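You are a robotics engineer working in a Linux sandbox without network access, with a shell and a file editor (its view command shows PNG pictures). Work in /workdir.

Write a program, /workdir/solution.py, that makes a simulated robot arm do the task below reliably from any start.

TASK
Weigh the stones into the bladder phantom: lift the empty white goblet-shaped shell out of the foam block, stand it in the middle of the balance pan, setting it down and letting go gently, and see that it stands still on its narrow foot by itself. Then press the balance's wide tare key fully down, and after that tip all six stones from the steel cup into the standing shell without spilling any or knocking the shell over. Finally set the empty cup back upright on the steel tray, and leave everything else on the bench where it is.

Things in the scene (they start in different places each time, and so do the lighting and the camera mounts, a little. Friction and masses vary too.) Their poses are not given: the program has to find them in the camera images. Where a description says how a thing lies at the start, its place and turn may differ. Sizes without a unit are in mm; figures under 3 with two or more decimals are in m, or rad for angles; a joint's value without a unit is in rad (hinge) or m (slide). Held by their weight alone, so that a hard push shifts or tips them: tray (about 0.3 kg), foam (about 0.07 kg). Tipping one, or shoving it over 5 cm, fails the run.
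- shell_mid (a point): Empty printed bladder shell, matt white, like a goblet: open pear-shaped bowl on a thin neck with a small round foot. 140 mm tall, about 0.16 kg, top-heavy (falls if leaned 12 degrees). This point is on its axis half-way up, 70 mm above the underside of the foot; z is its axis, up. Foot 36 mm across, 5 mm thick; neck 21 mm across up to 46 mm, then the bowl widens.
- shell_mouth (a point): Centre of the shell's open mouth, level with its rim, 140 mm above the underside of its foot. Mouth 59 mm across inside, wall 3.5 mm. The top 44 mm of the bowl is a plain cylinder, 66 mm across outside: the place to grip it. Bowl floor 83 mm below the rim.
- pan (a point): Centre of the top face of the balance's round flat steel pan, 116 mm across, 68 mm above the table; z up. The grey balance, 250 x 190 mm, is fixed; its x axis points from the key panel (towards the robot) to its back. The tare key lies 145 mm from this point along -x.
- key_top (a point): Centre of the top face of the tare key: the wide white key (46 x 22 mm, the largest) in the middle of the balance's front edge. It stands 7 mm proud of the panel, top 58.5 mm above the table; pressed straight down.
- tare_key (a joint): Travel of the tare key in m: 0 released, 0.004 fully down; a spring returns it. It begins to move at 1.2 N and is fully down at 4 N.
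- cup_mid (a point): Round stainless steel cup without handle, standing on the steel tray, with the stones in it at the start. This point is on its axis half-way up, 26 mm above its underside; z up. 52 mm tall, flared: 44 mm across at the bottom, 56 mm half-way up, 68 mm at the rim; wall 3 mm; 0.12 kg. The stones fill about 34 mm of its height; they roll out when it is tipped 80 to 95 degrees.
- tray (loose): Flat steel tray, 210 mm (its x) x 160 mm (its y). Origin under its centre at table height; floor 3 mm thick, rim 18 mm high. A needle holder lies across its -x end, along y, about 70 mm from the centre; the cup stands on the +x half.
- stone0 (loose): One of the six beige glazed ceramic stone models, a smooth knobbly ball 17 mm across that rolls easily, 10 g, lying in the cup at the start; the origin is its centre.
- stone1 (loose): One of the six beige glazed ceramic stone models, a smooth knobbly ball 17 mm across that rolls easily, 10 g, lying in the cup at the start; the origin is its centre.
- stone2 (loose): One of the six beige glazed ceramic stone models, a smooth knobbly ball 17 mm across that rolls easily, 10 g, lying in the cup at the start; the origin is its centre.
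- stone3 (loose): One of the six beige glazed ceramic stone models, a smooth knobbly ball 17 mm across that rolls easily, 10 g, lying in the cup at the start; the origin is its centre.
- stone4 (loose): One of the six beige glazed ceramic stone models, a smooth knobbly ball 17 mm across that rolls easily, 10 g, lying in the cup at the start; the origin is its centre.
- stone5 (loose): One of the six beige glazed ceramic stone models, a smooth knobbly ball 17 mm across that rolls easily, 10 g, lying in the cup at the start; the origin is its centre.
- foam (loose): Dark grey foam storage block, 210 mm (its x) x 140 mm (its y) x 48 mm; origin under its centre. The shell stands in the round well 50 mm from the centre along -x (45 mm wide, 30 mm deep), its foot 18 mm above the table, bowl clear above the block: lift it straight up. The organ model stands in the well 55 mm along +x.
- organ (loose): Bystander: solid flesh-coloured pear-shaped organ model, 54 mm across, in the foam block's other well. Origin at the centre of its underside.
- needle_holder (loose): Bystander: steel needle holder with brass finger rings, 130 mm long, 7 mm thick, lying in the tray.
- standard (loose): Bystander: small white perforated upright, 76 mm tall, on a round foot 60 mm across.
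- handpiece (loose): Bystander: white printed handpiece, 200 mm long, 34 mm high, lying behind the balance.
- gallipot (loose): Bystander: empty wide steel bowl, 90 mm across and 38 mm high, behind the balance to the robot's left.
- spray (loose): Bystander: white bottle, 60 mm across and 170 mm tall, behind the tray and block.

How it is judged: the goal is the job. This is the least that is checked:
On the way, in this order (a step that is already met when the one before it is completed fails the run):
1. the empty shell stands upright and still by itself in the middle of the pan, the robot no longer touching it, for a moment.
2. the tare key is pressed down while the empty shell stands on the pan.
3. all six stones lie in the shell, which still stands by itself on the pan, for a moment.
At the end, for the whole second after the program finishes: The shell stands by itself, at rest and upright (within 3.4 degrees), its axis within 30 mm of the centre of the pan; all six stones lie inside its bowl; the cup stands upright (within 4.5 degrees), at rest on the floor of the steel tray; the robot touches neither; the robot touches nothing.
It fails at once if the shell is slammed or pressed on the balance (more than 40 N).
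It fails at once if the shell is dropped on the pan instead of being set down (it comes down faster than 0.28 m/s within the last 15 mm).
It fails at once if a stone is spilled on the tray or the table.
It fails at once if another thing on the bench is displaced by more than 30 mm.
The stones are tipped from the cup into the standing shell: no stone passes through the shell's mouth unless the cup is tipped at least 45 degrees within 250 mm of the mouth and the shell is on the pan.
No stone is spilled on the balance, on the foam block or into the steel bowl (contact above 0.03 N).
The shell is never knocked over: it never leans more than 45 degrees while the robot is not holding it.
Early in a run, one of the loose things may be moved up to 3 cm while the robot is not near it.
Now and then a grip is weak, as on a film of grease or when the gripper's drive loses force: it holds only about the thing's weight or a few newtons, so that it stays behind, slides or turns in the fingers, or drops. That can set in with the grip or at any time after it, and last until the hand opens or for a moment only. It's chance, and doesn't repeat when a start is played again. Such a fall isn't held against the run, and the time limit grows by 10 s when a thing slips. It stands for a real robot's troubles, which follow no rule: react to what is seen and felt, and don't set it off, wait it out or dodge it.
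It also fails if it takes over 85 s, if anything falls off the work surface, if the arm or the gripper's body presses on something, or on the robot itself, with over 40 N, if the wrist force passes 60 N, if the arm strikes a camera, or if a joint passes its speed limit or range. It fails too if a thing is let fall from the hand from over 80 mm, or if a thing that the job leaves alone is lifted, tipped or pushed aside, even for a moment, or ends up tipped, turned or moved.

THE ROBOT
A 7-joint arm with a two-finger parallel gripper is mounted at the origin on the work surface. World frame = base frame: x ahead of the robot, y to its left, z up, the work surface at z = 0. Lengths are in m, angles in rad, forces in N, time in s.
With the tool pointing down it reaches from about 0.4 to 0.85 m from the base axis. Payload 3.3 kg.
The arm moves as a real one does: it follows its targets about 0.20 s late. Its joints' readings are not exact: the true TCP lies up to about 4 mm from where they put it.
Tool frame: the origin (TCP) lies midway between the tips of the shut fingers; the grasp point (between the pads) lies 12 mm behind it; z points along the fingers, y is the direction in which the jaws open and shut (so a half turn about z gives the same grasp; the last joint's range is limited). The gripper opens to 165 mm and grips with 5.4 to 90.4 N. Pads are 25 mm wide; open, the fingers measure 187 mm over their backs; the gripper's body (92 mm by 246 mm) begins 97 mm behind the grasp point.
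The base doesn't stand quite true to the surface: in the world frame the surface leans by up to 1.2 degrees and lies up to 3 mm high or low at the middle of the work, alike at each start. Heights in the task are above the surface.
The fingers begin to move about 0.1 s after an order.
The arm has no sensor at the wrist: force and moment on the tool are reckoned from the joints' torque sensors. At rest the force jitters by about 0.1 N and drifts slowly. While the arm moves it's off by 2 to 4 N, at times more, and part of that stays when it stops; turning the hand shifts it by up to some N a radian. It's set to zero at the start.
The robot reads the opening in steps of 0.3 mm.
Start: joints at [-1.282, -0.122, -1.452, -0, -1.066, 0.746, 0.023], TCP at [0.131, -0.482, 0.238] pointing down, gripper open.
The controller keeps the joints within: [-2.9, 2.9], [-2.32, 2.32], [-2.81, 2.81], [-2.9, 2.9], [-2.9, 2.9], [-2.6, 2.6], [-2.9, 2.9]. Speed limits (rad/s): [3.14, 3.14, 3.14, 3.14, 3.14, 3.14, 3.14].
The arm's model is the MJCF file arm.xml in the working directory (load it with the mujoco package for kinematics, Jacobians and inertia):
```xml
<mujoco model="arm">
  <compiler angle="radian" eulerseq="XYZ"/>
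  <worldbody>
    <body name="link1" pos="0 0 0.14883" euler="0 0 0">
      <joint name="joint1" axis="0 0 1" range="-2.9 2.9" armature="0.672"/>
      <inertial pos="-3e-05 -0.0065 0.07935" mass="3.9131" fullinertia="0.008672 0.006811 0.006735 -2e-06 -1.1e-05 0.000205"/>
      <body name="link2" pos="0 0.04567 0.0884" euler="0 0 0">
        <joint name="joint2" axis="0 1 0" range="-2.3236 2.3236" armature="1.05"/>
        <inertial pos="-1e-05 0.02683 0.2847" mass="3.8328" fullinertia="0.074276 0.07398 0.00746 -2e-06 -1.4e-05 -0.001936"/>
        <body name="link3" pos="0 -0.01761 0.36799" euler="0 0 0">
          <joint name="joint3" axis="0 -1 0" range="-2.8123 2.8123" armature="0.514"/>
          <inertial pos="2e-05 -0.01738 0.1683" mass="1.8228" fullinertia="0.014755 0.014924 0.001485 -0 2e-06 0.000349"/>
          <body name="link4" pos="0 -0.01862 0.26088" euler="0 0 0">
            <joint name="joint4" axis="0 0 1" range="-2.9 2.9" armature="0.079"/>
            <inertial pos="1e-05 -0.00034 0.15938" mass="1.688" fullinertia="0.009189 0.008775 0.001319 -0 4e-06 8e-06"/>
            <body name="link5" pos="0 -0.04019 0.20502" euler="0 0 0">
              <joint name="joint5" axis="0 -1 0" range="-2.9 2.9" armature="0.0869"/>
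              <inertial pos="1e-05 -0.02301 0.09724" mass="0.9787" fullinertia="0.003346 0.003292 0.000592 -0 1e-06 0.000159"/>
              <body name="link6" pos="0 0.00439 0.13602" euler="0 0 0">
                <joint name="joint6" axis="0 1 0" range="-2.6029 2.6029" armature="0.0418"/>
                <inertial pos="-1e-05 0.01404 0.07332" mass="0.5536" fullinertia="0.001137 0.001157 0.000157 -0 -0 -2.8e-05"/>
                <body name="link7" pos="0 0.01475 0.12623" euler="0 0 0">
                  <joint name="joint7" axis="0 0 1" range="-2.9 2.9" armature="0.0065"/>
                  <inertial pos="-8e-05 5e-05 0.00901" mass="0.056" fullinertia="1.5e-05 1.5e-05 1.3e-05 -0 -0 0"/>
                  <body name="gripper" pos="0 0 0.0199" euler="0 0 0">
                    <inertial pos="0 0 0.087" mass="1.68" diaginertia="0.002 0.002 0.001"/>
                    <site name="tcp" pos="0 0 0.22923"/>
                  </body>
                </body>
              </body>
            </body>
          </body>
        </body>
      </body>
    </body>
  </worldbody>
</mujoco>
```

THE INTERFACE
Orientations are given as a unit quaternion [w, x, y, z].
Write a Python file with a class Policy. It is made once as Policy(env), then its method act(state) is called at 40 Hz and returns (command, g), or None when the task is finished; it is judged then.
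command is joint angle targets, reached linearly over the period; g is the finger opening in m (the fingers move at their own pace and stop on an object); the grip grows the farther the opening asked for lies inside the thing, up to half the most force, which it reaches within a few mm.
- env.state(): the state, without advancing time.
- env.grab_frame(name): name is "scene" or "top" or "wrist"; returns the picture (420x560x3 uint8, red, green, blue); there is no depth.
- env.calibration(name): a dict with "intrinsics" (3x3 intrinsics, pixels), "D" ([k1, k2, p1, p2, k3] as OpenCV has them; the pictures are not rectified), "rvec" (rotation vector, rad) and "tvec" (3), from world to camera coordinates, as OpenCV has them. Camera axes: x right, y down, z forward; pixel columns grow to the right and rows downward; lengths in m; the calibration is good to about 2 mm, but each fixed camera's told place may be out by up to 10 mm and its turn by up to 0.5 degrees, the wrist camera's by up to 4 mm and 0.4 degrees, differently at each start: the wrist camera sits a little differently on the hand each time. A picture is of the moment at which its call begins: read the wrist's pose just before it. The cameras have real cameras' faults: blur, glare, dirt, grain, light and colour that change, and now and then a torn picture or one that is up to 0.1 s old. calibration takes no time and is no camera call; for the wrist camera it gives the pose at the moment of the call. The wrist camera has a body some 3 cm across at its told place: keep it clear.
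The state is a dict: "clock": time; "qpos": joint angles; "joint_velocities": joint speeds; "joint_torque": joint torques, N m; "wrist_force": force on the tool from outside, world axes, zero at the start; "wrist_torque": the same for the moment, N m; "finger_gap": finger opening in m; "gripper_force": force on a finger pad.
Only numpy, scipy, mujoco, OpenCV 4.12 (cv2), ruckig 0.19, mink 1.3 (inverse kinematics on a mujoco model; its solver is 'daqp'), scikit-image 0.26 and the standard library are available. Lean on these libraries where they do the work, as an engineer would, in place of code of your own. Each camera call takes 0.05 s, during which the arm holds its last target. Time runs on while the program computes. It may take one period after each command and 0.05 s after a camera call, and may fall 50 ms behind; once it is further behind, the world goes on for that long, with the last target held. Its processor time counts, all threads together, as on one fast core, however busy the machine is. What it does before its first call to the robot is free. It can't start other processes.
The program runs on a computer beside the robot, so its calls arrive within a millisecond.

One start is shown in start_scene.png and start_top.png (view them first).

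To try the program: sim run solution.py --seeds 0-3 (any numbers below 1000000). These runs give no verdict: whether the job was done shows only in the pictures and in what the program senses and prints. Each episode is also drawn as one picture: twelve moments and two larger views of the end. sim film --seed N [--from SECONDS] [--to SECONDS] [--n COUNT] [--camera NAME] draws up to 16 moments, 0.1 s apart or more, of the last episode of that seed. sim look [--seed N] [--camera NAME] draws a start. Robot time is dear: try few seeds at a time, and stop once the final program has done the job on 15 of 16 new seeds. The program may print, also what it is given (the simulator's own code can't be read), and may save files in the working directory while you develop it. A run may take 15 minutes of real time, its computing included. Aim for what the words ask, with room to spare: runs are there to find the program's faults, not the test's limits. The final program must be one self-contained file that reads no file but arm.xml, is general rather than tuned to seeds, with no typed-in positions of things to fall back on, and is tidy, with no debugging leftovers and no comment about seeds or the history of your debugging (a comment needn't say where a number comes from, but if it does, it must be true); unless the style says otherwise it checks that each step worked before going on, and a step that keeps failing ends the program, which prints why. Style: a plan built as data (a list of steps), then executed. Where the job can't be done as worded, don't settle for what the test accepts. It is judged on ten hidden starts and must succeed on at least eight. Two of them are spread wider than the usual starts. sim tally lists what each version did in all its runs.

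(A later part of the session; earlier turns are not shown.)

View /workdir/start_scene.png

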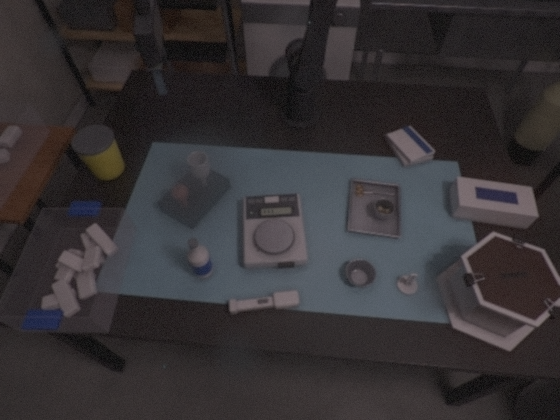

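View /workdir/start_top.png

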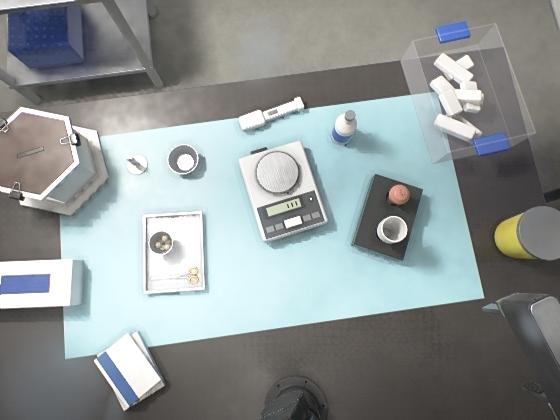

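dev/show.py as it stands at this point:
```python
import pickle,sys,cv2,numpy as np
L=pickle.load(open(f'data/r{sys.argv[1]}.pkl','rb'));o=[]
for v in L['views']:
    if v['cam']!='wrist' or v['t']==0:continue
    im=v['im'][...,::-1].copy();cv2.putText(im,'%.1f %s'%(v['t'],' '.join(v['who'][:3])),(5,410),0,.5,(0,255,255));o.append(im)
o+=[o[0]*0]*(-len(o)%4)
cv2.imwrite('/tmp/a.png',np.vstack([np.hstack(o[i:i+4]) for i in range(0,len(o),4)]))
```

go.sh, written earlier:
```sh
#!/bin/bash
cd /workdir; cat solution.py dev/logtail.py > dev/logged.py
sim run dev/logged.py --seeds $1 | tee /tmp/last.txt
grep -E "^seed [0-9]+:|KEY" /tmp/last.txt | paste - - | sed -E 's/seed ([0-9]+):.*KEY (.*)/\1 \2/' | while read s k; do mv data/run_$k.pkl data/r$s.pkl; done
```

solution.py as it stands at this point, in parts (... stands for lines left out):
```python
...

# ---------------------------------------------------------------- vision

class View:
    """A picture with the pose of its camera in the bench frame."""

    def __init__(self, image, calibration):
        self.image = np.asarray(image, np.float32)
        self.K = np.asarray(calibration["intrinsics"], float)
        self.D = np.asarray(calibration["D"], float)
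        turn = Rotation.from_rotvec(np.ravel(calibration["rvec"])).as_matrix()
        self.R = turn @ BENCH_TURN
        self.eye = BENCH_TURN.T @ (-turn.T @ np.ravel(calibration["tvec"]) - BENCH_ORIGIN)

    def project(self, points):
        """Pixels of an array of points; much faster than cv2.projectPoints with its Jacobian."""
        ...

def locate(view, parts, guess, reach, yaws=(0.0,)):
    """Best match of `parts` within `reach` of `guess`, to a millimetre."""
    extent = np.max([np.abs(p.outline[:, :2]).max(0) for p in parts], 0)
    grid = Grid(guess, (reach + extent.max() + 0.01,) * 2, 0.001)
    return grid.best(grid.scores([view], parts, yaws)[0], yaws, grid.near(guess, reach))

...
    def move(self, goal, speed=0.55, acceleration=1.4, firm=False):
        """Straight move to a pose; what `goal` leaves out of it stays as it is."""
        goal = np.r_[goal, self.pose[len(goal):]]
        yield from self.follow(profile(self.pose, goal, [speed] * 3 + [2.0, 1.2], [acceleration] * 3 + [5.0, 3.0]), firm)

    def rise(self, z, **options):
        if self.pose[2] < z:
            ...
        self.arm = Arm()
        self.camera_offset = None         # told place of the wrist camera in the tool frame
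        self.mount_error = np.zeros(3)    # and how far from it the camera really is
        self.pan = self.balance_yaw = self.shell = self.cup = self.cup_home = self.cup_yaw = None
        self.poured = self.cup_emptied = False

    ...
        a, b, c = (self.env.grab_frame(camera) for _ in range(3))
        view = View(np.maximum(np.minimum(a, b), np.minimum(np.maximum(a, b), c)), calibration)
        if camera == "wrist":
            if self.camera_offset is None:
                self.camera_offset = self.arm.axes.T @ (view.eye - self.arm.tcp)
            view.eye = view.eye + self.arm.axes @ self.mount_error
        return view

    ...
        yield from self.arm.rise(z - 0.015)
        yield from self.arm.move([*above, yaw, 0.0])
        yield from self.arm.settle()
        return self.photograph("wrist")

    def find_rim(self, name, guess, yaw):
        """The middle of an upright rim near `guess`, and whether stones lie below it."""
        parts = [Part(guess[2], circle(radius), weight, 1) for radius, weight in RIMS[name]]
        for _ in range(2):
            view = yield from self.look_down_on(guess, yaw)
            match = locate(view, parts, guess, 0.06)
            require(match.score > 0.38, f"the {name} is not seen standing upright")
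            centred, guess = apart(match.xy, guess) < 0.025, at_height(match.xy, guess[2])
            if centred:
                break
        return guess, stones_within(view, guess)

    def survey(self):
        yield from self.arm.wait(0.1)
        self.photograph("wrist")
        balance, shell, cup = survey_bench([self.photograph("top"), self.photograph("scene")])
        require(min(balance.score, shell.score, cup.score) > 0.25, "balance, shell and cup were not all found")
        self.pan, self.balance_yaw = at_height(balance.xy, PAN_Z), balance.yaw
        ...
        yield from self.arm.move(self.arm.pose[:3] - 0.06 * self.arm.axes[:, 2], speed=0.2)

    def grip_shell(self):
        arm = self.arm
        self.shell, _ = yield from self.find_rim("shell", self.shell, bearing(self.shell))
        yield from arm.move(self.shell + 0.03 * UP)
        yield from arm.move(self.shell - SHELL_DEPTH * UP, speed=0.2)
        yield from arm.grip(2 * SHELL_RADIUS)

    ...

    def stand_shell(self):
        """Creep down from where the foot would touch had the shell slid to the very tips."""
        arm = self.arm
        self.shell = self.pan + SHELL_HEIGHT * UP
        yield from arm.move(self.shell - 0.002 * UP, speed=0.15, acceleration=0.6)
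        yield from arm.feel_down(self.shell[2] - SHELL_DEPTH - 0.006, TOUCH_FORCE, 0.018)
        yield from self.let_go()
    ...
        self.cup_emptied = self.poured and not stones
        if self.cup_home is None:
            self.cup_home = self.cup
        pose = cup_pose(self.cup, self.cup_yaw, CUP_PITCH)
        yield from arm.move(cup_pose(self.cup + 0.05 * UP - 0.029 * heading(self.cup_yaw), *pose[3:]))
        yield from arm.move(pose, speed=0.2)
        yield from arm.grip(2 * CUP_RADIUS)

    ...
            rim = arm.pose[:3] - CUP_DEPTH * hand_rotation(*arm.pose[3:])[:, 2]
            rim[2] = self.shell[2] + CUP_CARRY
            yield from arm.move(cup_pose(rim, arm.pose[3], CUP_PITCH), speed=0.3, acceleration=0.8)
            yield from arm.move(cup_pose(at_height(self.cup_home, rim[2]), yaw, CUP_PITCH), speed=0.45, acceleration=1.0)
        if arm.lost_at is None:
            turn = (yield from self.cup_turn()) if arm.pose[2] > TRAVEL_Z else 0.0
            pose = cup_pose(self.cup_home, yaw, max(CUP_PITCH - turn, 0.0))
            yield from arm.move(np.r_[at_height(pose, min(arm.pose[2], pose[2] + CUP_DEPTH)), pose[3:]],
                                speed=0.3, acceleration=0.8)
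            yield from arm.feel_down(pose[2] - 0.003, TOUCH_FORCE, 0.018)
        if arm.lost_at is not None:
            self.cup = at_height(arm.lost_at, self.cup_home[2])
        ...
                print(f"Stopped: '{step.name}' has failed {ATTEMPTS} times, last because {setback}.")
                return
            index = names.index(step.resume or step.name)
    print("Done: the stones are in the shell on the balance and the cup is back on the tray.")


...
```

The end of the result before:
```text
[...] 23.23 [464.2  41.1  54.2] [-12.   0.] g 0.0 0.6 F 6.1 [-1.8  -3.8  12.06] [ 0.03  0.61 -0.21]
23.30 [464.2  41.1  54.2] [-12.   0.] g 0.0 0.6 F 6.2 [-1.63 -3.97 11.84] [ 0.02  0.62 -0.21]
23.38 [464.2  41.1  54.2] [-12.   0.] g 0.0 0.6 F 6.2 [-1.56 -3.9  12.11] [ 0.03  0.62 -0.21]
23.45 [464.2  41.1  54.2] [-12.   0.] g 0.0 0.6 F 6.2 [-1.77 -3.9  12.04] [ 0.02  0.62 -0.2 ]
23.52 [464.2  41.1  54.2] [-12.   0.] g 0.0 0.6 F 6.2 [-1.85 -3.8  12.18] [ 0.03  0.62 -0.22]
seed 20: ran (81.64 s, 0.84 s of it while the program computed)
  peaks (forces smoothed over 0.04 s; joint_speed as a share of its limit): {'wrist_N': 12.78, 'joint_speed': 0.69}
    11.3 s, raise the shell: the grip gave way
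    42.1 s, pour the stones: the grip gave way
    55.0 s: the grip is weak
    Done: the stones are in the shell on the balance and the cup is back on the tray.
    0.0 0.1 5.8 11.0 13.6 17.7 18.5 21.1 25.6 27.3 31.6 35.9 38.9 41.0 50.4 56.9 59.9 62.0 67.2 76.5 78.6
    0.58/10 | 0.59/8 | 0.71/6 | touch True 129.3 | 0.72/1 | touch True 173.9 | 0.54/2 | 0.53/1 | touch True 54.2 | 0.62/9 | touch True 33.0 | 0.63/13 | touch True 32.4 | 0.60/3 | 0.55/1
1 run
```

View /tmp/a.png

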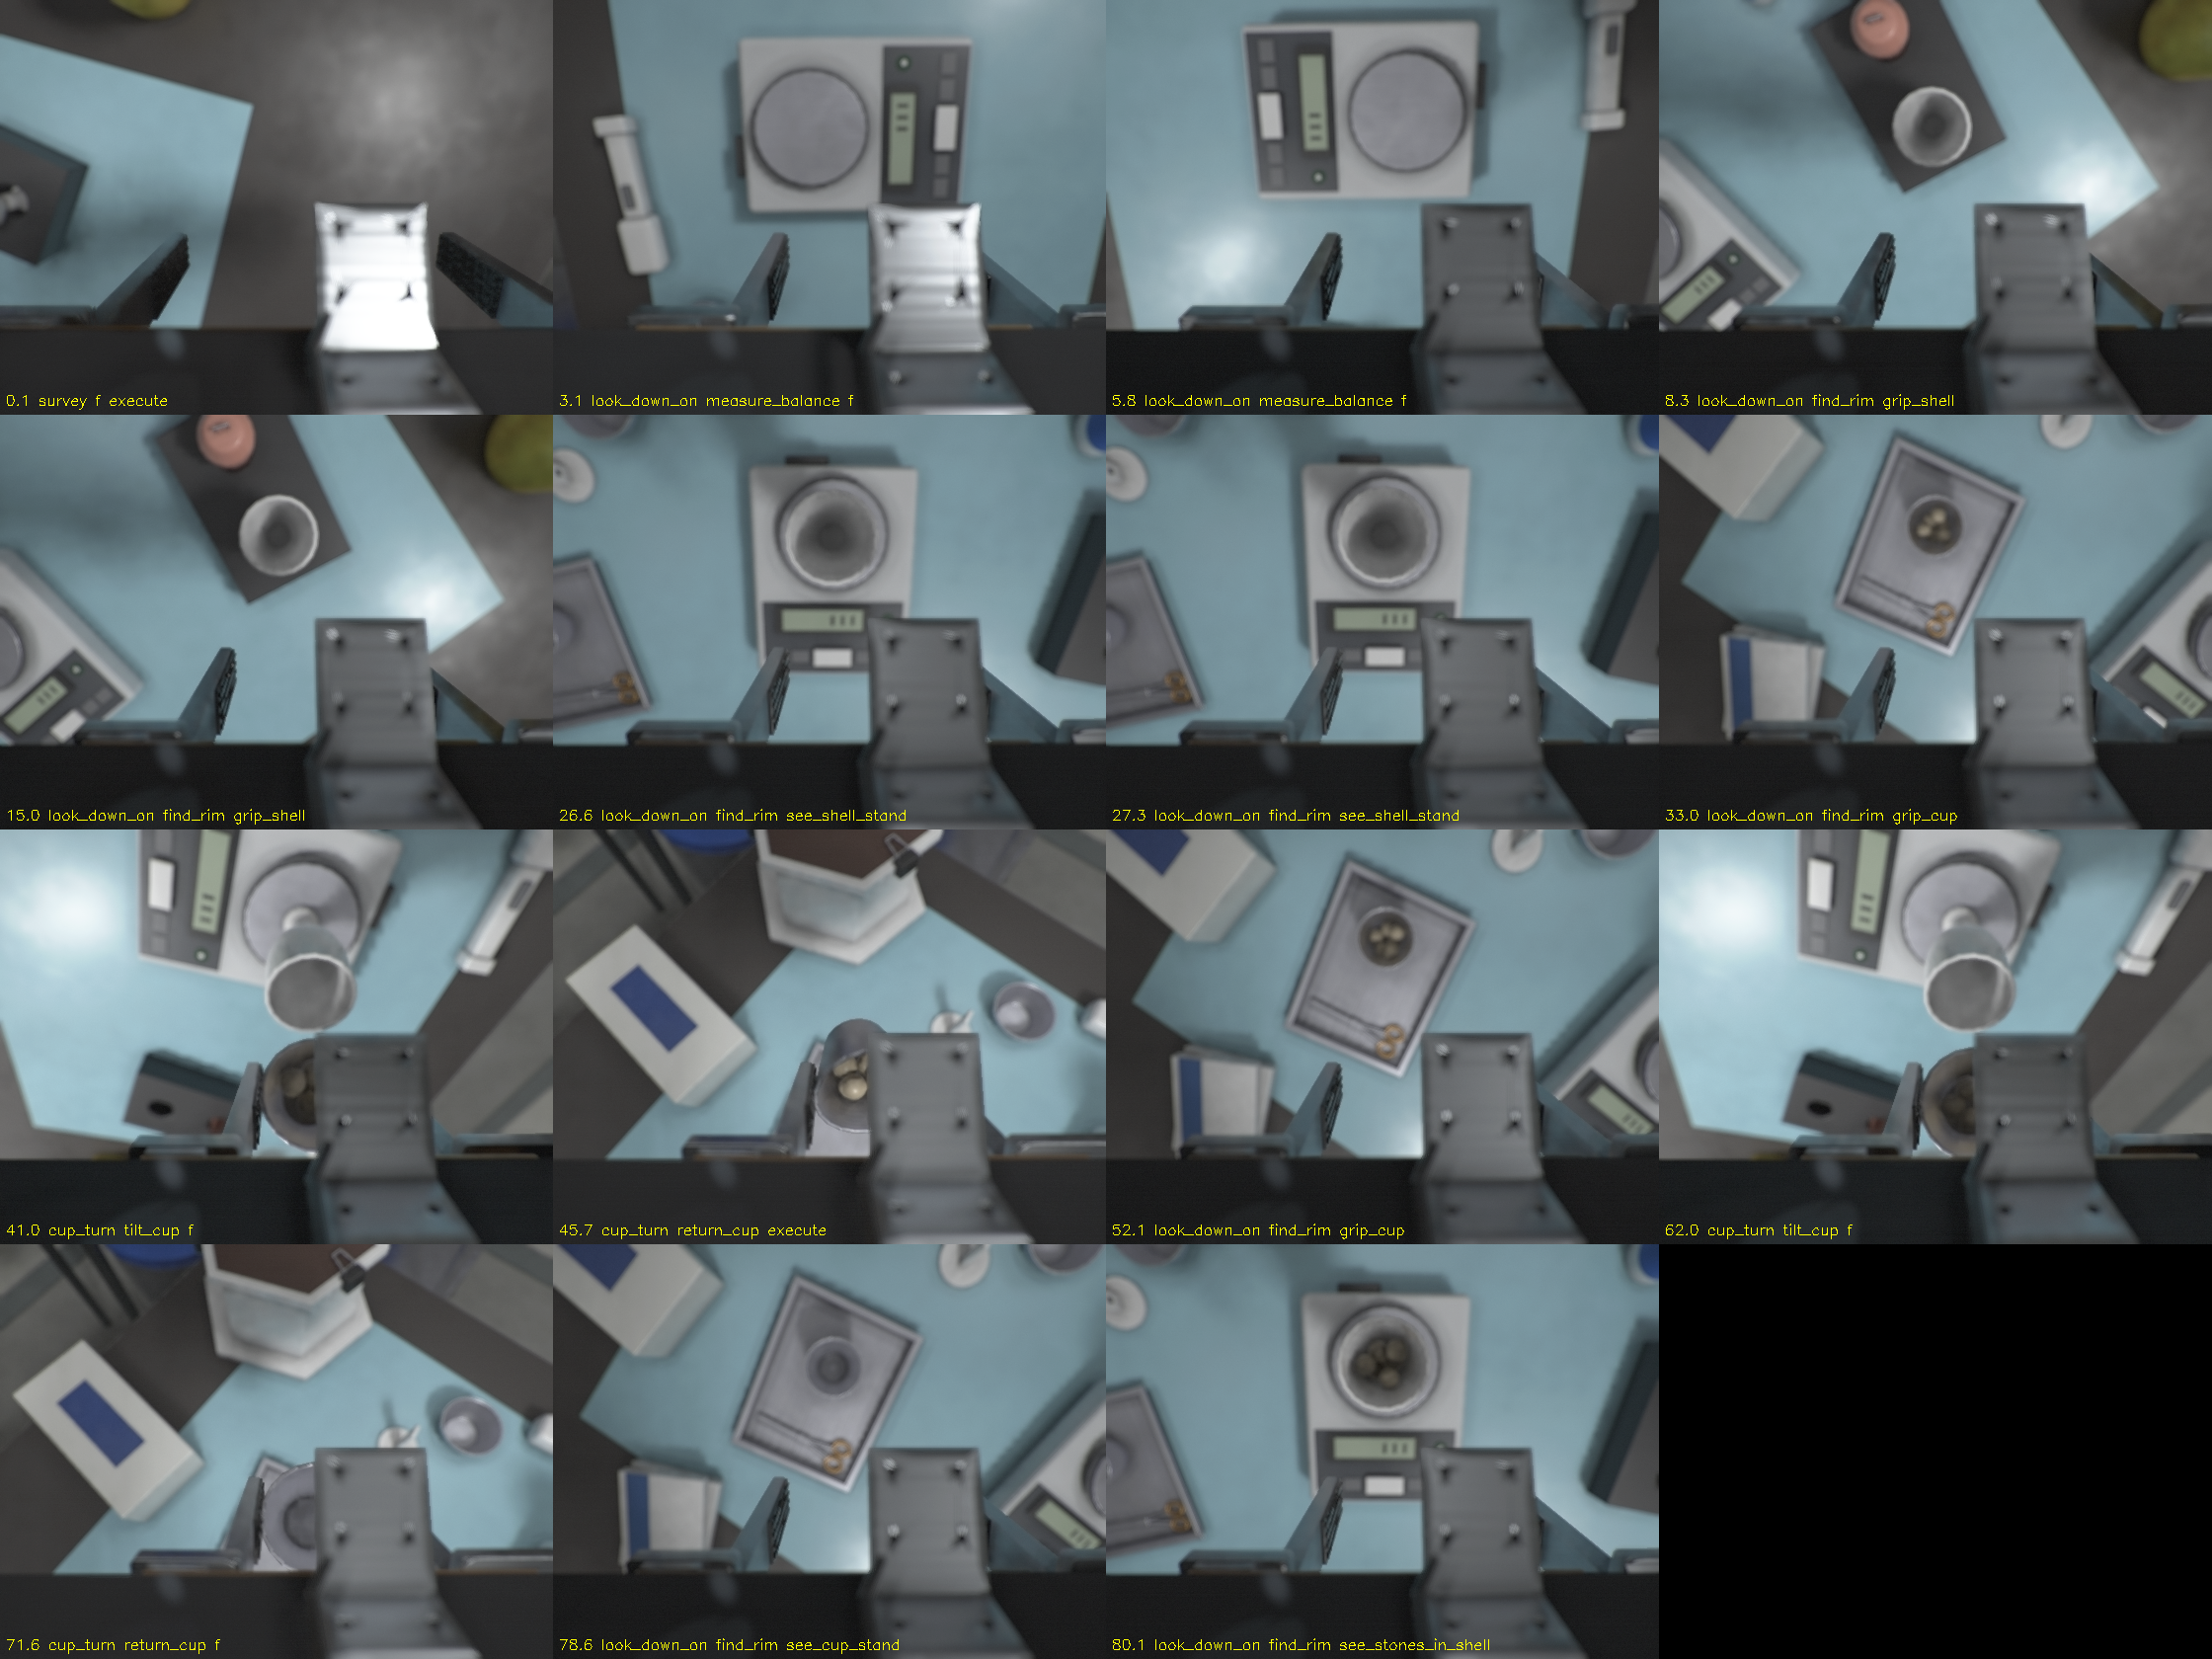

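```bash
cd /workdir; python - <<'E'
s=open('solution.py').read()
def rep(a,b):
    global s
    assert s.count(a)==1,a
    s=s.replace(a,b)
rep('''class View:
''','''def camera_pose(calibration):
    """Rotation from the bench frame to the camera's, and the camera's place in the bench frame."""
    turn = Rotation.from_rotvec(np.ravel(calibration["rvec"])).as_matrix()
    return turn @ BENCH_TURN, BENCH_TURN.T @ (-turn.T @ np.ravel(calibration["tvec"]) - BENCH_ORIGIN)


class View:
''')
rep('''        turn = Rotation.from_rotvec(np.ravel(calibration["rvec"])).as_matrix()
        self.R = turn @ BENCH_TURN
        self.eye = BENCH_TURN.T @ (-turn.T @ np.ravel(calibration["tvec"]) - BENCH_ORIGIN)
''','''        self.R, self.eye = camera_pose(calibration)
''')
rep('''            if self.camera_offset is None:
                self.camera_offset = self.arm.axes.T @ (view.eye - self.arm.tcp)
''','')
rep('''        self.photograph("wrist")
        balance,''','''        _, eye = camera_pose(self.env.calibration("wrist"))
        self.camera_offset = self.arm.axes.T @ (eye - self.arm.tcp)
        balance,''')
a=s.index('    def find_rim');b=s.index('    def survey(self)')
s=s[:a]+'''    def find_rim(self, name, guess, yaw):
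        """The middle of an upright rim near `guess`, and whether stones lie below it.

        If it is seen badly or far from the guess, look again from a little to the side.
        """
        parts = [Part(guess[2], circle(radius), weight, 1) for radius, weight in RIMS[name]]
        for aside in (0.0, 0.03, -0.03):
            view = yield from self.look_down_on(guess + aside * heading(yaw + np.pi / 2), yaw)
            match = locate(view, parts, guess, 0.06)
            if match.score > 0.38:
                shift, guess = apart(match.xy, guess), at_height(match.xy, guess[2])
                if shift < 0.025:
                    return guess, stones_within(view, guess)
        raise Setback(f"the {name} is not seen standing upright")

'''+s[b:]
rep('''            yield from arm.move(np.r_[at_height(pose, min(arm.pose[2], pose[2] + CUP_DEPTH)), pose[3:]],
                                speed=0.3, acceleration=0.8)
''','''            above = at_height(pose, min(arm.pose[2], pose[2] + CUP_DEPTH + 0.005))
            yield from arm.move([*above, *pose[3:]], speed=0.3, acceleration=0.8)
''')
rep('''        yield from arm.move(cup_pose(self.cup + 0.05 * UP - 0.029 * heading(self.cup_yaw), *pose[3:]))
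''','''        yield from arm.move([*(pose[:3] - 0.058 * hand_rotation(*pose[3:])[:, 2]), *pose[3:]])
''')
rep('''        arm = self.arm
        self.cup_yaw = self.approach_yaw(self.cup)
        self.cup, stones = yield from self.find_rim("cup", self.cup, self.cup_yaw)
''','''        arm, yaw = self.arm, self.approach_yaw(self.cup)
        self.cup, stones = yield from self.find_rim("cup", self.cup, yaw)
''')
rep("cup_pose(self.cup, self.cup_yaw, CUP_PITCH)","cup_pose(self.cup, yaw, CUP_PITCH)")
rep(" = self.cup_yaw = None"," = None")
rep('''        yield from self.follow(profile(self.pose, goal, [speed] * 3 + [2.0, 1.2], [acceleration] * 3 + [5.0, 3.0]), firm)
''','''        poses = profile(self.pose, goal, [speed] * 3 + [2.0, 1.2], [acceleration] * 3 + [5.0, 3.0])
        yield from self.follow(poses, firm)
''')
rep('''            yield from arm.move(cup_pose(at_height(self.cup_home, rim[2]), yaw, CUP_PITCH), speed=0.45, acceleration=1.0)
''','''            over_tray = cup_pose(at_height(self.cup_home, rim[2]), yaw, CUP_PITCH)
            yield from arm.move(over_tray, speed=0.45, acceleration=1.0)
''')
rep('''    extent = np.max([np.abs(p.outline[:, :2]).max(0) for p in parts], 0)
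    grid = Grid(guess, (reach + extent.max() + 0.01,) * 2, 0.001)''','''    extent = max(np.abs(p.outline[:, :2]).max() for p in parts)
    grid = Grid(guess, (reach + extent + 0.01,) * 2, 0.001)''')
rep('''    print("Done: the stones are in the shell on the balance and the cup is back on the tray.")''','''    print("Done: the shell stands on the pan with stones in it, and the cup stands empty on the tray.")''')
open('solution.py','w').write(s)
E
sed -n '/^# -* the steps/,$p' solution.py; awk 'length>120' solution.py; sim run solution.py --seeds 1000-1007
```

```text
# ---------------------------------------------------------------- the steps

class Job:
    """The steps of the plan and what they have found out. Shell and cup are the middles of their rims."""

    def __init__(self, env):
        self.env = env
        self.arm = Arm()
        self.camera_offset = None         # told place of the wrist camera in the tool frame
        self.mount_error = np.zeros(3)    # and how far from it the camera really is
        self.pan = self.balance_yaw = self.shell = self.cup = self.cup_home = None
        self.poured = self.cup_emptied = False

    def photograph(self, camera):
        """Median of three frames, which drops a torn or stale one."""
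        calibration = self.env.calibration(camera)
        a, b, c = (self.env.grab_frame(camera) for _ in range(3))
        view = View(np.maximum(np.minimum(a, b), np.minimum(np.maximum(a, b), c)), calibration)
        if camera == "wrist":
            view.eye = view.eye + self.arm.axes @ self.mount_error
        return view

    def look_down_on(self, point, yaw, z=TRAVEL_Z):
        """Picture from straight above `point`, where the hand hides nothing and heights matter little."""
        above = at_height(point, z) - hand_rotation(yaw, 0.0)[:, :2] @ self.camera_offset[:2]
        yield from self.arm.rise(z - 0.015)
        yield from self.arm.move([*above, yaw, 0.0])
        yield from self.arm.settle()
        return self.photograph("wrist")

    def find_rim(self, name, guess, yaw):
        """The middle of an upright rim near `guess`, and whether stones lie below it.

        If it is seen badly or far from the guess, look again from a little to the side.
        """
        parts = [Part(guess[2], circle(radius), weight, 1) for radius, weight in RIMS[name]]
        for aside in (0.0, 0.03, -0.03):
            view = yield from self.look_down_on(guess + aside * heading(yaw + np.pi / 2), yaw)
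            match = locate(view, parts, guess, 0.06)
            if match.score > 0.38:
                shift, guess = apart(match.xy, guess), at_height(match.xy, guess[2])
                if shift < 0.025:
                    return guess, stones_within(view, guess)
        raise Setback(f"the {name} is not seen standing upright")

    def survey(self):
        yield from self.arm.wait(0.1)
        _, eye = camera_pose(self.env.calibration("wrist"))
        self.camera_offset = self.arm.axes.T @ (eye - self.arm.tcp)
        balance, shell, cup = survey_bench([self.photograph("top"), self.photograph("scene")])
        require(min(balance.score, shell.score, cup.score) > 0.25, "balance, shell and cup were not all found")
        self.pan, self.balance_yaw = at_height(balance.xy, PAN_Z), balance.yaw
        self.shell = at_height(shell.xy, WELL_Z + SHELL_HEIGHT)
        self.cup = at_height(cup.xy, TRAY_Z + CUP_HEIGHT)

    def measure_balance(self):
        """Look twice, half a turn apart: the difference is the error of the camera's mount."""
        found = []
        for side in (-1, 1):
            view = yield from self.look_down_on(self.pan - 0.02 * heading(self.balance_yaw),
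                                                self.balance_yaw + side * np.pi / 2, 0.22)
            found.append(locate(view, BALANCE[:3], self.pan, 0.035, self.balance_yaw + np.radians(np.arange(-6, 7))))
        error = at_height(found[0].xy - found[1].xy, 0.0) / 2
        require(min(f.score for f in found) > 0.25 and np.linalg.norm(error) < 0.01,
                "the wrist camera did not find the balance")
        self.mount_error += self.arm.axes.T @ error
        self.pan = at_height((found[0].xy + found[1].xy) / 2, PAN_Z)
        self.balance_yaw = (found[0].yaw + found[1].yaw) / 2

    def let_go(self):
        """Open the fingers and draw them back along themselves."""
        if self.arm.lost_at is not None:
            yield from self.arm.rise(self.arm.tcp[2] + 0.015)
        yield from self.arm.release()
        yield from self.arm.move(self.arm.pose[:3] - 0.06 * self.arm.axes[:, 2], speed=0.2)

    def grip_shell(self):
        arm = self.arm
        self.shell, _ = yield from self.find_rim("shell", self.shell, bearing(self.shell))
        yield from arm.move(self.shell + 0.03 * UP)
        yield from arm.move(self.shell - SHELL_DEPTH * UP, speed=0.2)
        yield from arm.grip(2 * SHELL_RADIUS)

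    def raise_shell(self):
        """Begin the lift; with its foot still in the well the shell can be put back if the grip gives way."""
        yield from self.arm.move(self.shell + (0.015 - SHELL_DEPTH) * UP, speed=0.1, acceleration=0.5, firm=True)
        yield from self.arm.settle()
        require(not self.arm.weakened, "the grip gave way")

    def lower_shell(self):
        yield from self.arm.feel_down(self.shell[2] - SHELL_DEPTH - 0.003, TOUCH_FORCE, 0.018)
        yield from self.let_go()

    def carry_shell(self):
        """Once out of the well the nearest safe place is the pan, so a weak grip does not stop this."""
        arm, z = self.arm, SHELL_CARRY_Z + SHELL_HEIGHT - SHELL_DEPTH
        yield from arm.rise(z, speed=0.25, acceleration=0.7)
        if arm.lost_at is None:
            yield from arm.move([*at_height(self.pan, z), self.balance_yaw], speed=0.35, acceleration=0.8)
        require(arm.lost_at is None, "the shell slid out of the fingers")

    def stand_shell(self):
        """Creep down from where the foot would touch had the shell slid to the very tips."""
        arm = self.arm
        self.shell = self.pan + SHELL_HEIGHT * UP
        yield from arm.move(self.shell - 0.002 * UP, speed=0.15, acceleration=0.6)
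        yield from arm.feel_down(self.shell[2] - SHELL_DEPTH - 0.006, TOUCH_FORCE, 0.018)
        yield from self.let_go()

    def see_shell_stand(self):
        self.shell, _ = yield from self.find_rim("shell", self.shell, self.balance_yaw)
        for _ in range(4):
            before = self.shell
            yield from self.arm.wait(0.2)
            self.shell, _ = yield from self.find_rim("shell", before, self.balance_yaw)
            if apart(before, self.shell) < 0.002:
                break
        require(apart(before, self.shell) < 0.002, "the shell does not come to rest")
        require(apart(self.shell, self.pan) < 0.012, "the shell is not in the middle of the pan")

    def tare(self):
        arm = self.arm
        key = at_height(self.pan - KEY_OFFSET * heading(self.balance_yaw), KEY_Z)
        yield from arm.move([*at_height(key, TRAVEL_Z), self.balance_yaw])
        arm.opening = 0.0
        yield from arm.move(key + 0.006 * UP, speed=0.3)
        pressed = yield from arm.feel_down(KEY_Z - KEY_TRAVEL - 0.004, KEY_FORCE, 0.012)
        yield from arm.wait(0.3)
        travel = KEY_Z - arm.tcp[2]
        yield from arm.rise(TRAVEL_Z)
        arm.opening = OPEN
        require(pressed and abs(travel - KEY_TRAVEL) < 0.002, "the key was not felt to reach its stop")

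    def approach_yaw(self, rim):
        """The hand leans towards the robot, turned aside if its wide body would come near the shell."""
        def room(yaw):
            ahead, aside = (self.shell - rim) @ np.c_[heading(yaw), heading(yaw + np.pi / 2)]
            return np.hypot(max(ahead - 0.02, -0.15 - ahead, 0.0), max(abs(aside) - 0.123, 0.0)) - SHELL_RADIUS

        return max(bearing(rim) + np.radians([0, -15, 15, -30, 30, -45, 45]), key=lambda yaw: min(room(yaw), 0.035))

    def grip_cup(self):
        arm, yaw = self.arm, self.approach_yaw(self.cup)
        self.cup, stones = yield from self.find_rim("cup", self.cup, yaw)
        self.cup_emptied = self.poured and not stones
        if self.cup_home is None:
            self.cup_home = self.cup
        pose = cup_pose(self.cup, yaw, CUP_PITCH)
        yield from arm.move([*(pose[:3] - 0.058 * hand_rotation(*pose[3:])[:, 2]), *pose[3:]])
        yield from arm.move(pose, speed=0.2)
        yield from arm.grip(2 * CUP_RADIUS)

    def pour_pose(self, tip):
        height = np.interp(tip, [0.0, SAFE_TIP, SAFE_TIP + 0.3], [CUP_CARRY, POUR_HIGH, POUR_LOW])
        return cup_pose(self.shell - POUR_BACK * heading(POUR_YAW) + height * UP, POUR_YAW, CUP_PITCH - tip)

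    def tip_cup(self, goal, speed):
        tips = profile([CUP_PITCH - self.arm.pose[4]], [goal], [speed], [2.0])
        yield from self.arm.follow([self.pour_pose(tip) for tip, in tips], firm=True)

    def cup_turn(self):
        """How far the cup has turned back in the fingers; small turns cannot be told from none."""
        yield from self.arm.settle()
        turns = np.radians(np.arange(0, 71, 10))
        scores = held_cup_scores(self.photograph("wrist"), self.arm.tcp, self.arm.axes, turns)
        return turns[scores.argmax()] if scores.max() > scores[:2].max() + 0.22 else 0.0

    def carry_cup(self):
        start = self.pour_pose(0.0)
        yield from self.arm.rise(start[2], speed=0.3, acceleration=0.8, firm=True)
        yield from self.arm.move(start, speed=0.35, acceleration=0.8, firm=True)

    def tilt_cup(self):
        """Tip as far as no stone leaves, and see that the cup has gone along with the hand."""
        yield from self.tip_cup(SAFE_TIP, 0.8)
        require((yield from self.cup_turn()) == 0.0, "the cup has turned in the fingers")

    def pour(self):
        yield from self.tip_cup(FULL_TIP, 0.27)
        yield from self.arm.wait(0.7)
        self.poured = True

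    def return_cup(self):
        """Right the cup, carry it to its place on the tray and creep down until it stands there."""
        arm, yaw = self.arm, self.approach_yaw(self.cup_home)
        self.cup = self.cup_home
        if arm.lost_at is None and apart(arm.pose, self.cup_home) > 0.03:
            rim = arm.pose[:3] - CUP_DEPTH * hand_rotation(*arm.pose[3:])[:, 2]
            rim[2] = self.shell[2] + CUP_CARRY
            yield from arm.move(cup_pose(rim, arm.pose[3], CUP_PITCH), speed=0.3, acceleration=0.8)
            over_tray = cup_pose(at_height(self.cup_home, rim[2]), yaw, CUP_PITCH)
            yield from arm.move(over_tray, speed=0.45, acceleration=1.0)
        if arm.lost_at is None:
            turn = (yield from self.cup_turn()) if arm.pose[2] > TRAVEL_Z else 0.0
            pose = cup_pose(self.cup_home, yaw, max(CUP_PITCH - turn, 0.0))
            above = at_height(pose, min(arm.pose[2], pose[2] + CUP_DEPTH + 0.005))
            yield from arm.move([*above, *pose[3:]], speed=0.3, acceleration=0.8)
            yield from arm.feel_down(pose[2] - 0.003, TOUCH_FORCE, 0.018)
        if arm.lost_at is not None:
            self.cup = at_height(arm.lost_at, self.cup_home[2])
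        yield from self.let_go()

    def see_cup_stand(self):
        self.cup, stones = yield from self.find_rim("cup", self.cup, self.approach_yaw(self.cup))
        require(not stones, "stones are left in the cup")
        require(apart(self.cup, self.cup_home) < 0.025, "the cup is not in its place on the tray")

    def see_stones_in_shell(self):
        self.shell, stones = yield from self.find_rim("shell", self.shell, self.balance_yaw)
        require(apart(self.shell, self.pan) < 0.02, "the shell has left the middle of the pan")
        require(stones, "no stones are seen in the shell")


# ---------------------------------------------------------------- the plan

# If a step's check fails, `recover` is done and the plan goes on at `resume` (or at the same step).
# A step is left out while the job's flag named by `unless` is set.
Step = namedtuple("Step", "name action recover resume unless", defaults=[None, None, None])

PLAN = [
    Step("survey the bench", Job.survey),
    Step("measure the balance", Job.measure_balance),
    Step("grip the shell", Job.grip_shell, Job.let_go),
    Step("raise the shell", Job.raise_shell, Job.lower_shell, "grip the shell"),
    Step("carry the shell to the pan", Job.carry_shell, Job.let_go, "grip the shell"),
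    Step("stand the shell", Job.stand_shell),
    Step("see the shell stand still", Job.see_shell_stand, None, "grip the shell"),
    Step("press the tare key", Job.tare),
    Step("grip the cup", Job.grip_cup, Job.let_go),
    Step("carry the cup to the shell", Job.carry_cup, Job.return_cup, "grip the cup", "cup_emptied"),
    Step("tilt the cup", Job.tilt_cup, Job.return_cup, "grip the cup", "cup_emptied"),
    Step("pour the stones", Job.pour, Job.return_cup, "grip the cup", "cup_emptied"),
    Step("put the cup back", Job.return_cup),
    Step("see the cup stand empty", Job.see_cup_stand, None, "grip the cup"),
    Step("see the stones in the shell", Job.see_stones_in_shell),
]


def execute(plan, job):
    names = [step.name for step in plan]
    failures = Counter()
    index = 0
    while index < len(plan):
        step = plan[index]
        try:
            if not (step.unless and getattr(job, step.unless)):
                yield from step.action(job)
            index += 1
        except Setback as setback:
            failures[step.name] += 1
            print(f"{job.arm.state['clock']:.1f} s, {step.name}: {setback}")
            if step.recover:
                yield from step.recover(job)
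            if failures[step.name] == ATTEMPTS:
                print(f"Stopped: '{step.name}' has failed {ATTEMPTS} times, last because {setback}.")
                return
            index = names.index(step.resume or step.name)
    print("Done: the shell stands on the pan with stones in it, and the cup stands empty on the tray.")


class Policy:
    def __init__(self, env):
        self.job = Job(env)
        self.progress = execute(PLAN, self.job)

    def act(self, state):
        arm = self.job.arm
        arm.sense(state)
        try:
            next(self.progress)
        except StopIteration:
            return None
        return arm.q, arm.opening
seed 1000: ran (53.47 s, 0.89 s of it while the program computed)
  peaks (forces smoothed over 0.04 s; joint_speed as a share of its limit): {'wrist_N': 12.62, 'joint_speed': 0.71}
  printed:
    Done: the shell stands on the pan with stones in it, and the cup stands empty on the tray.
seed 1001: ran (56.33 s, 0.86 s of it while the program computed)
  peaks (forces smoothed over 0.04 s; joint_speed as a share of its limit): {'wrist_N': 12.41, 'joint_speed': 0.71}
  printed:
    10.7 s: the grip is weak
    Done: the shell stands on the pan with stones in it, and the cup stands empty on the tray.
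seed 1002: ran (71.26 s, 0.88 s of it while the program computed)
  peaks (forces smoothed over 0.04 s; joint_speed as a share of its limit): {'wrist_N': 12.74, 'joint_speed': 0.69}
  printed:
    33.0 s, tilt the cup: the grip gave way
    Done: the shell stands on the pan with stones in it, and the cup stands empty on the tray.
seed 1003: ran (52.86 s, 0.88 s of it while the program computed)
  peaks (forces smoothed over 0.04 s; joint_speed as a share of its limit): {'wrist_N': 11.54, 'joint_speed': 0.69}
  printed:
    Done: the shell stands on the pan with stones in it, and the cup stands empty on the tray.
seed 1004: ran (57.34 s, 0.84 s of it while the program computed)
  peaks (forces smoothed over 0.04 s; joint_speed as a share of its limit): {'wrist_N': 13.04, 'joint_speed': 0.69}
  printed:
    28.5 s: the grip is weak
    30.4 s: the grip is weak
    Done: the shell stands on the pan with stones in it, and the cup stands empty on the tray.
seed 1005: stopped at 95.01 s: out of time (95.01 s, 0.95 s of it while the program computed)
  peaks (forces smoothed over 0.04 s; joint_speed as a share of its limit): {'wrist_N': 14.44, 'joint_speed': 0.69}
  printed:
    11.2 s: the grip is weak
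    53.0 s, see the cup stand empty: stones are left in the cup
    78.0 s, see the cup stand empty: stones are left in the cup
seed 1006: ran (54.58 s, 0.88 s of it while the program computed)
  peaks (forces smoothed over 0.04 s; joint_speed as a share of its limit): {'wrist_N': 12.7, 'joint_speed': 0.7}
  printed:
    10.6 s: the grip is weak
    Done: the shell stands on the pan with stones in it, and the cup stands empty on the tray.
seed 1007: ran (54.23 s, 0.88 s of it while the program computed)
  peaks (forces smoothed over 0.04 s; joint_speed as a share of its limit): {'wrist_N': 11.55, 'joint_speed': 0.7}
  printed:
    Done: the shell stands on the pan with stones in it, and the cup stands empty on the tray.
seed 1000 drawn, picture: /workdir/pics/film_64_1000.png
seed 1001 drawn, picture: /workdir/pics/film_64_1001.png
seed 1002 drawn, picture: /workdir/pics/film_64_1002.png
seed 1003 drawn, picture: /workdir/pics/film_64_1003.png
seed 1004 drawn, picture: /workdir/pics/film_64_1004.png
seed 1005 drawn, picture: /workdir/pics/film_64_1005.png
seed 1006 drawn, picture: /workdir/pics/film_64_1006.png
seed 1007 drawn, picture: /workdir/pics/film_64_1007.png
8 run
```

View /workdir/pics/film_64_1005.png

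```bash
cd /workdir; sim film --seed 1005 --from 52.9 --to 53.1 --n 1 --camera wrist; cat > dev/injStop.py <<'E'
def _spoof(p,st):
    if sum(n=='grip the cup' for n,t in _LOG['steps'])==2: p.progress=iter(())
    return st
E
dev/go.sh 1005 dev/injStop.py | grep -vE "drawn|KEY|printed"; python dev/show.py 1005
```

View /tmp/a.png

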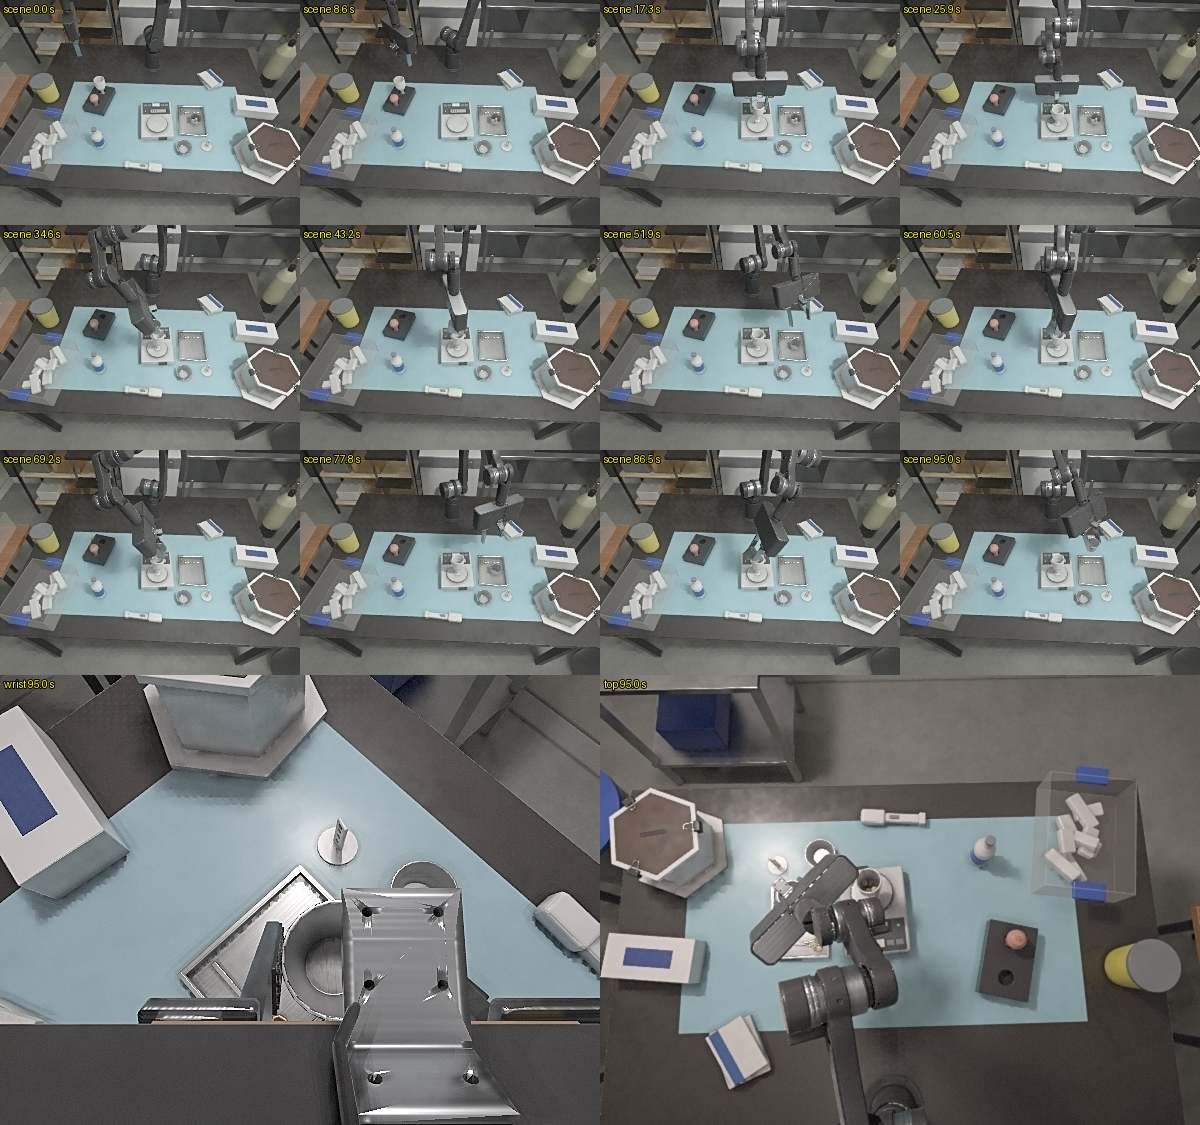

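```text
picture: /workdir/pics/part_2_1005.png
seed 1005: ran (53.91 s, 0.83 s of it while the program computed)
  peaks (forces smoothed over 0.04 s; joint_speed as a share of its limit): {'wrist_N': 12.98, 'joint_speed': 0.69}
    28.7 s: the grip is weak
    52.3 s, see the cup stand empty: stones are left in the cup
    0.0 0.1 5.7 11.0 11.7 14.3 18.8 20.3 24.6 30.6 33.5 35.6 40.8 50.3 52.3
    0.56/8 | 0.58/15 | 0.79/6 | touch True 173.9 | 0.76/1 | 0.76/1 | touch True 54.2 | 0.62/7 | touch True 33.1 | 0.61/2
1 run
```

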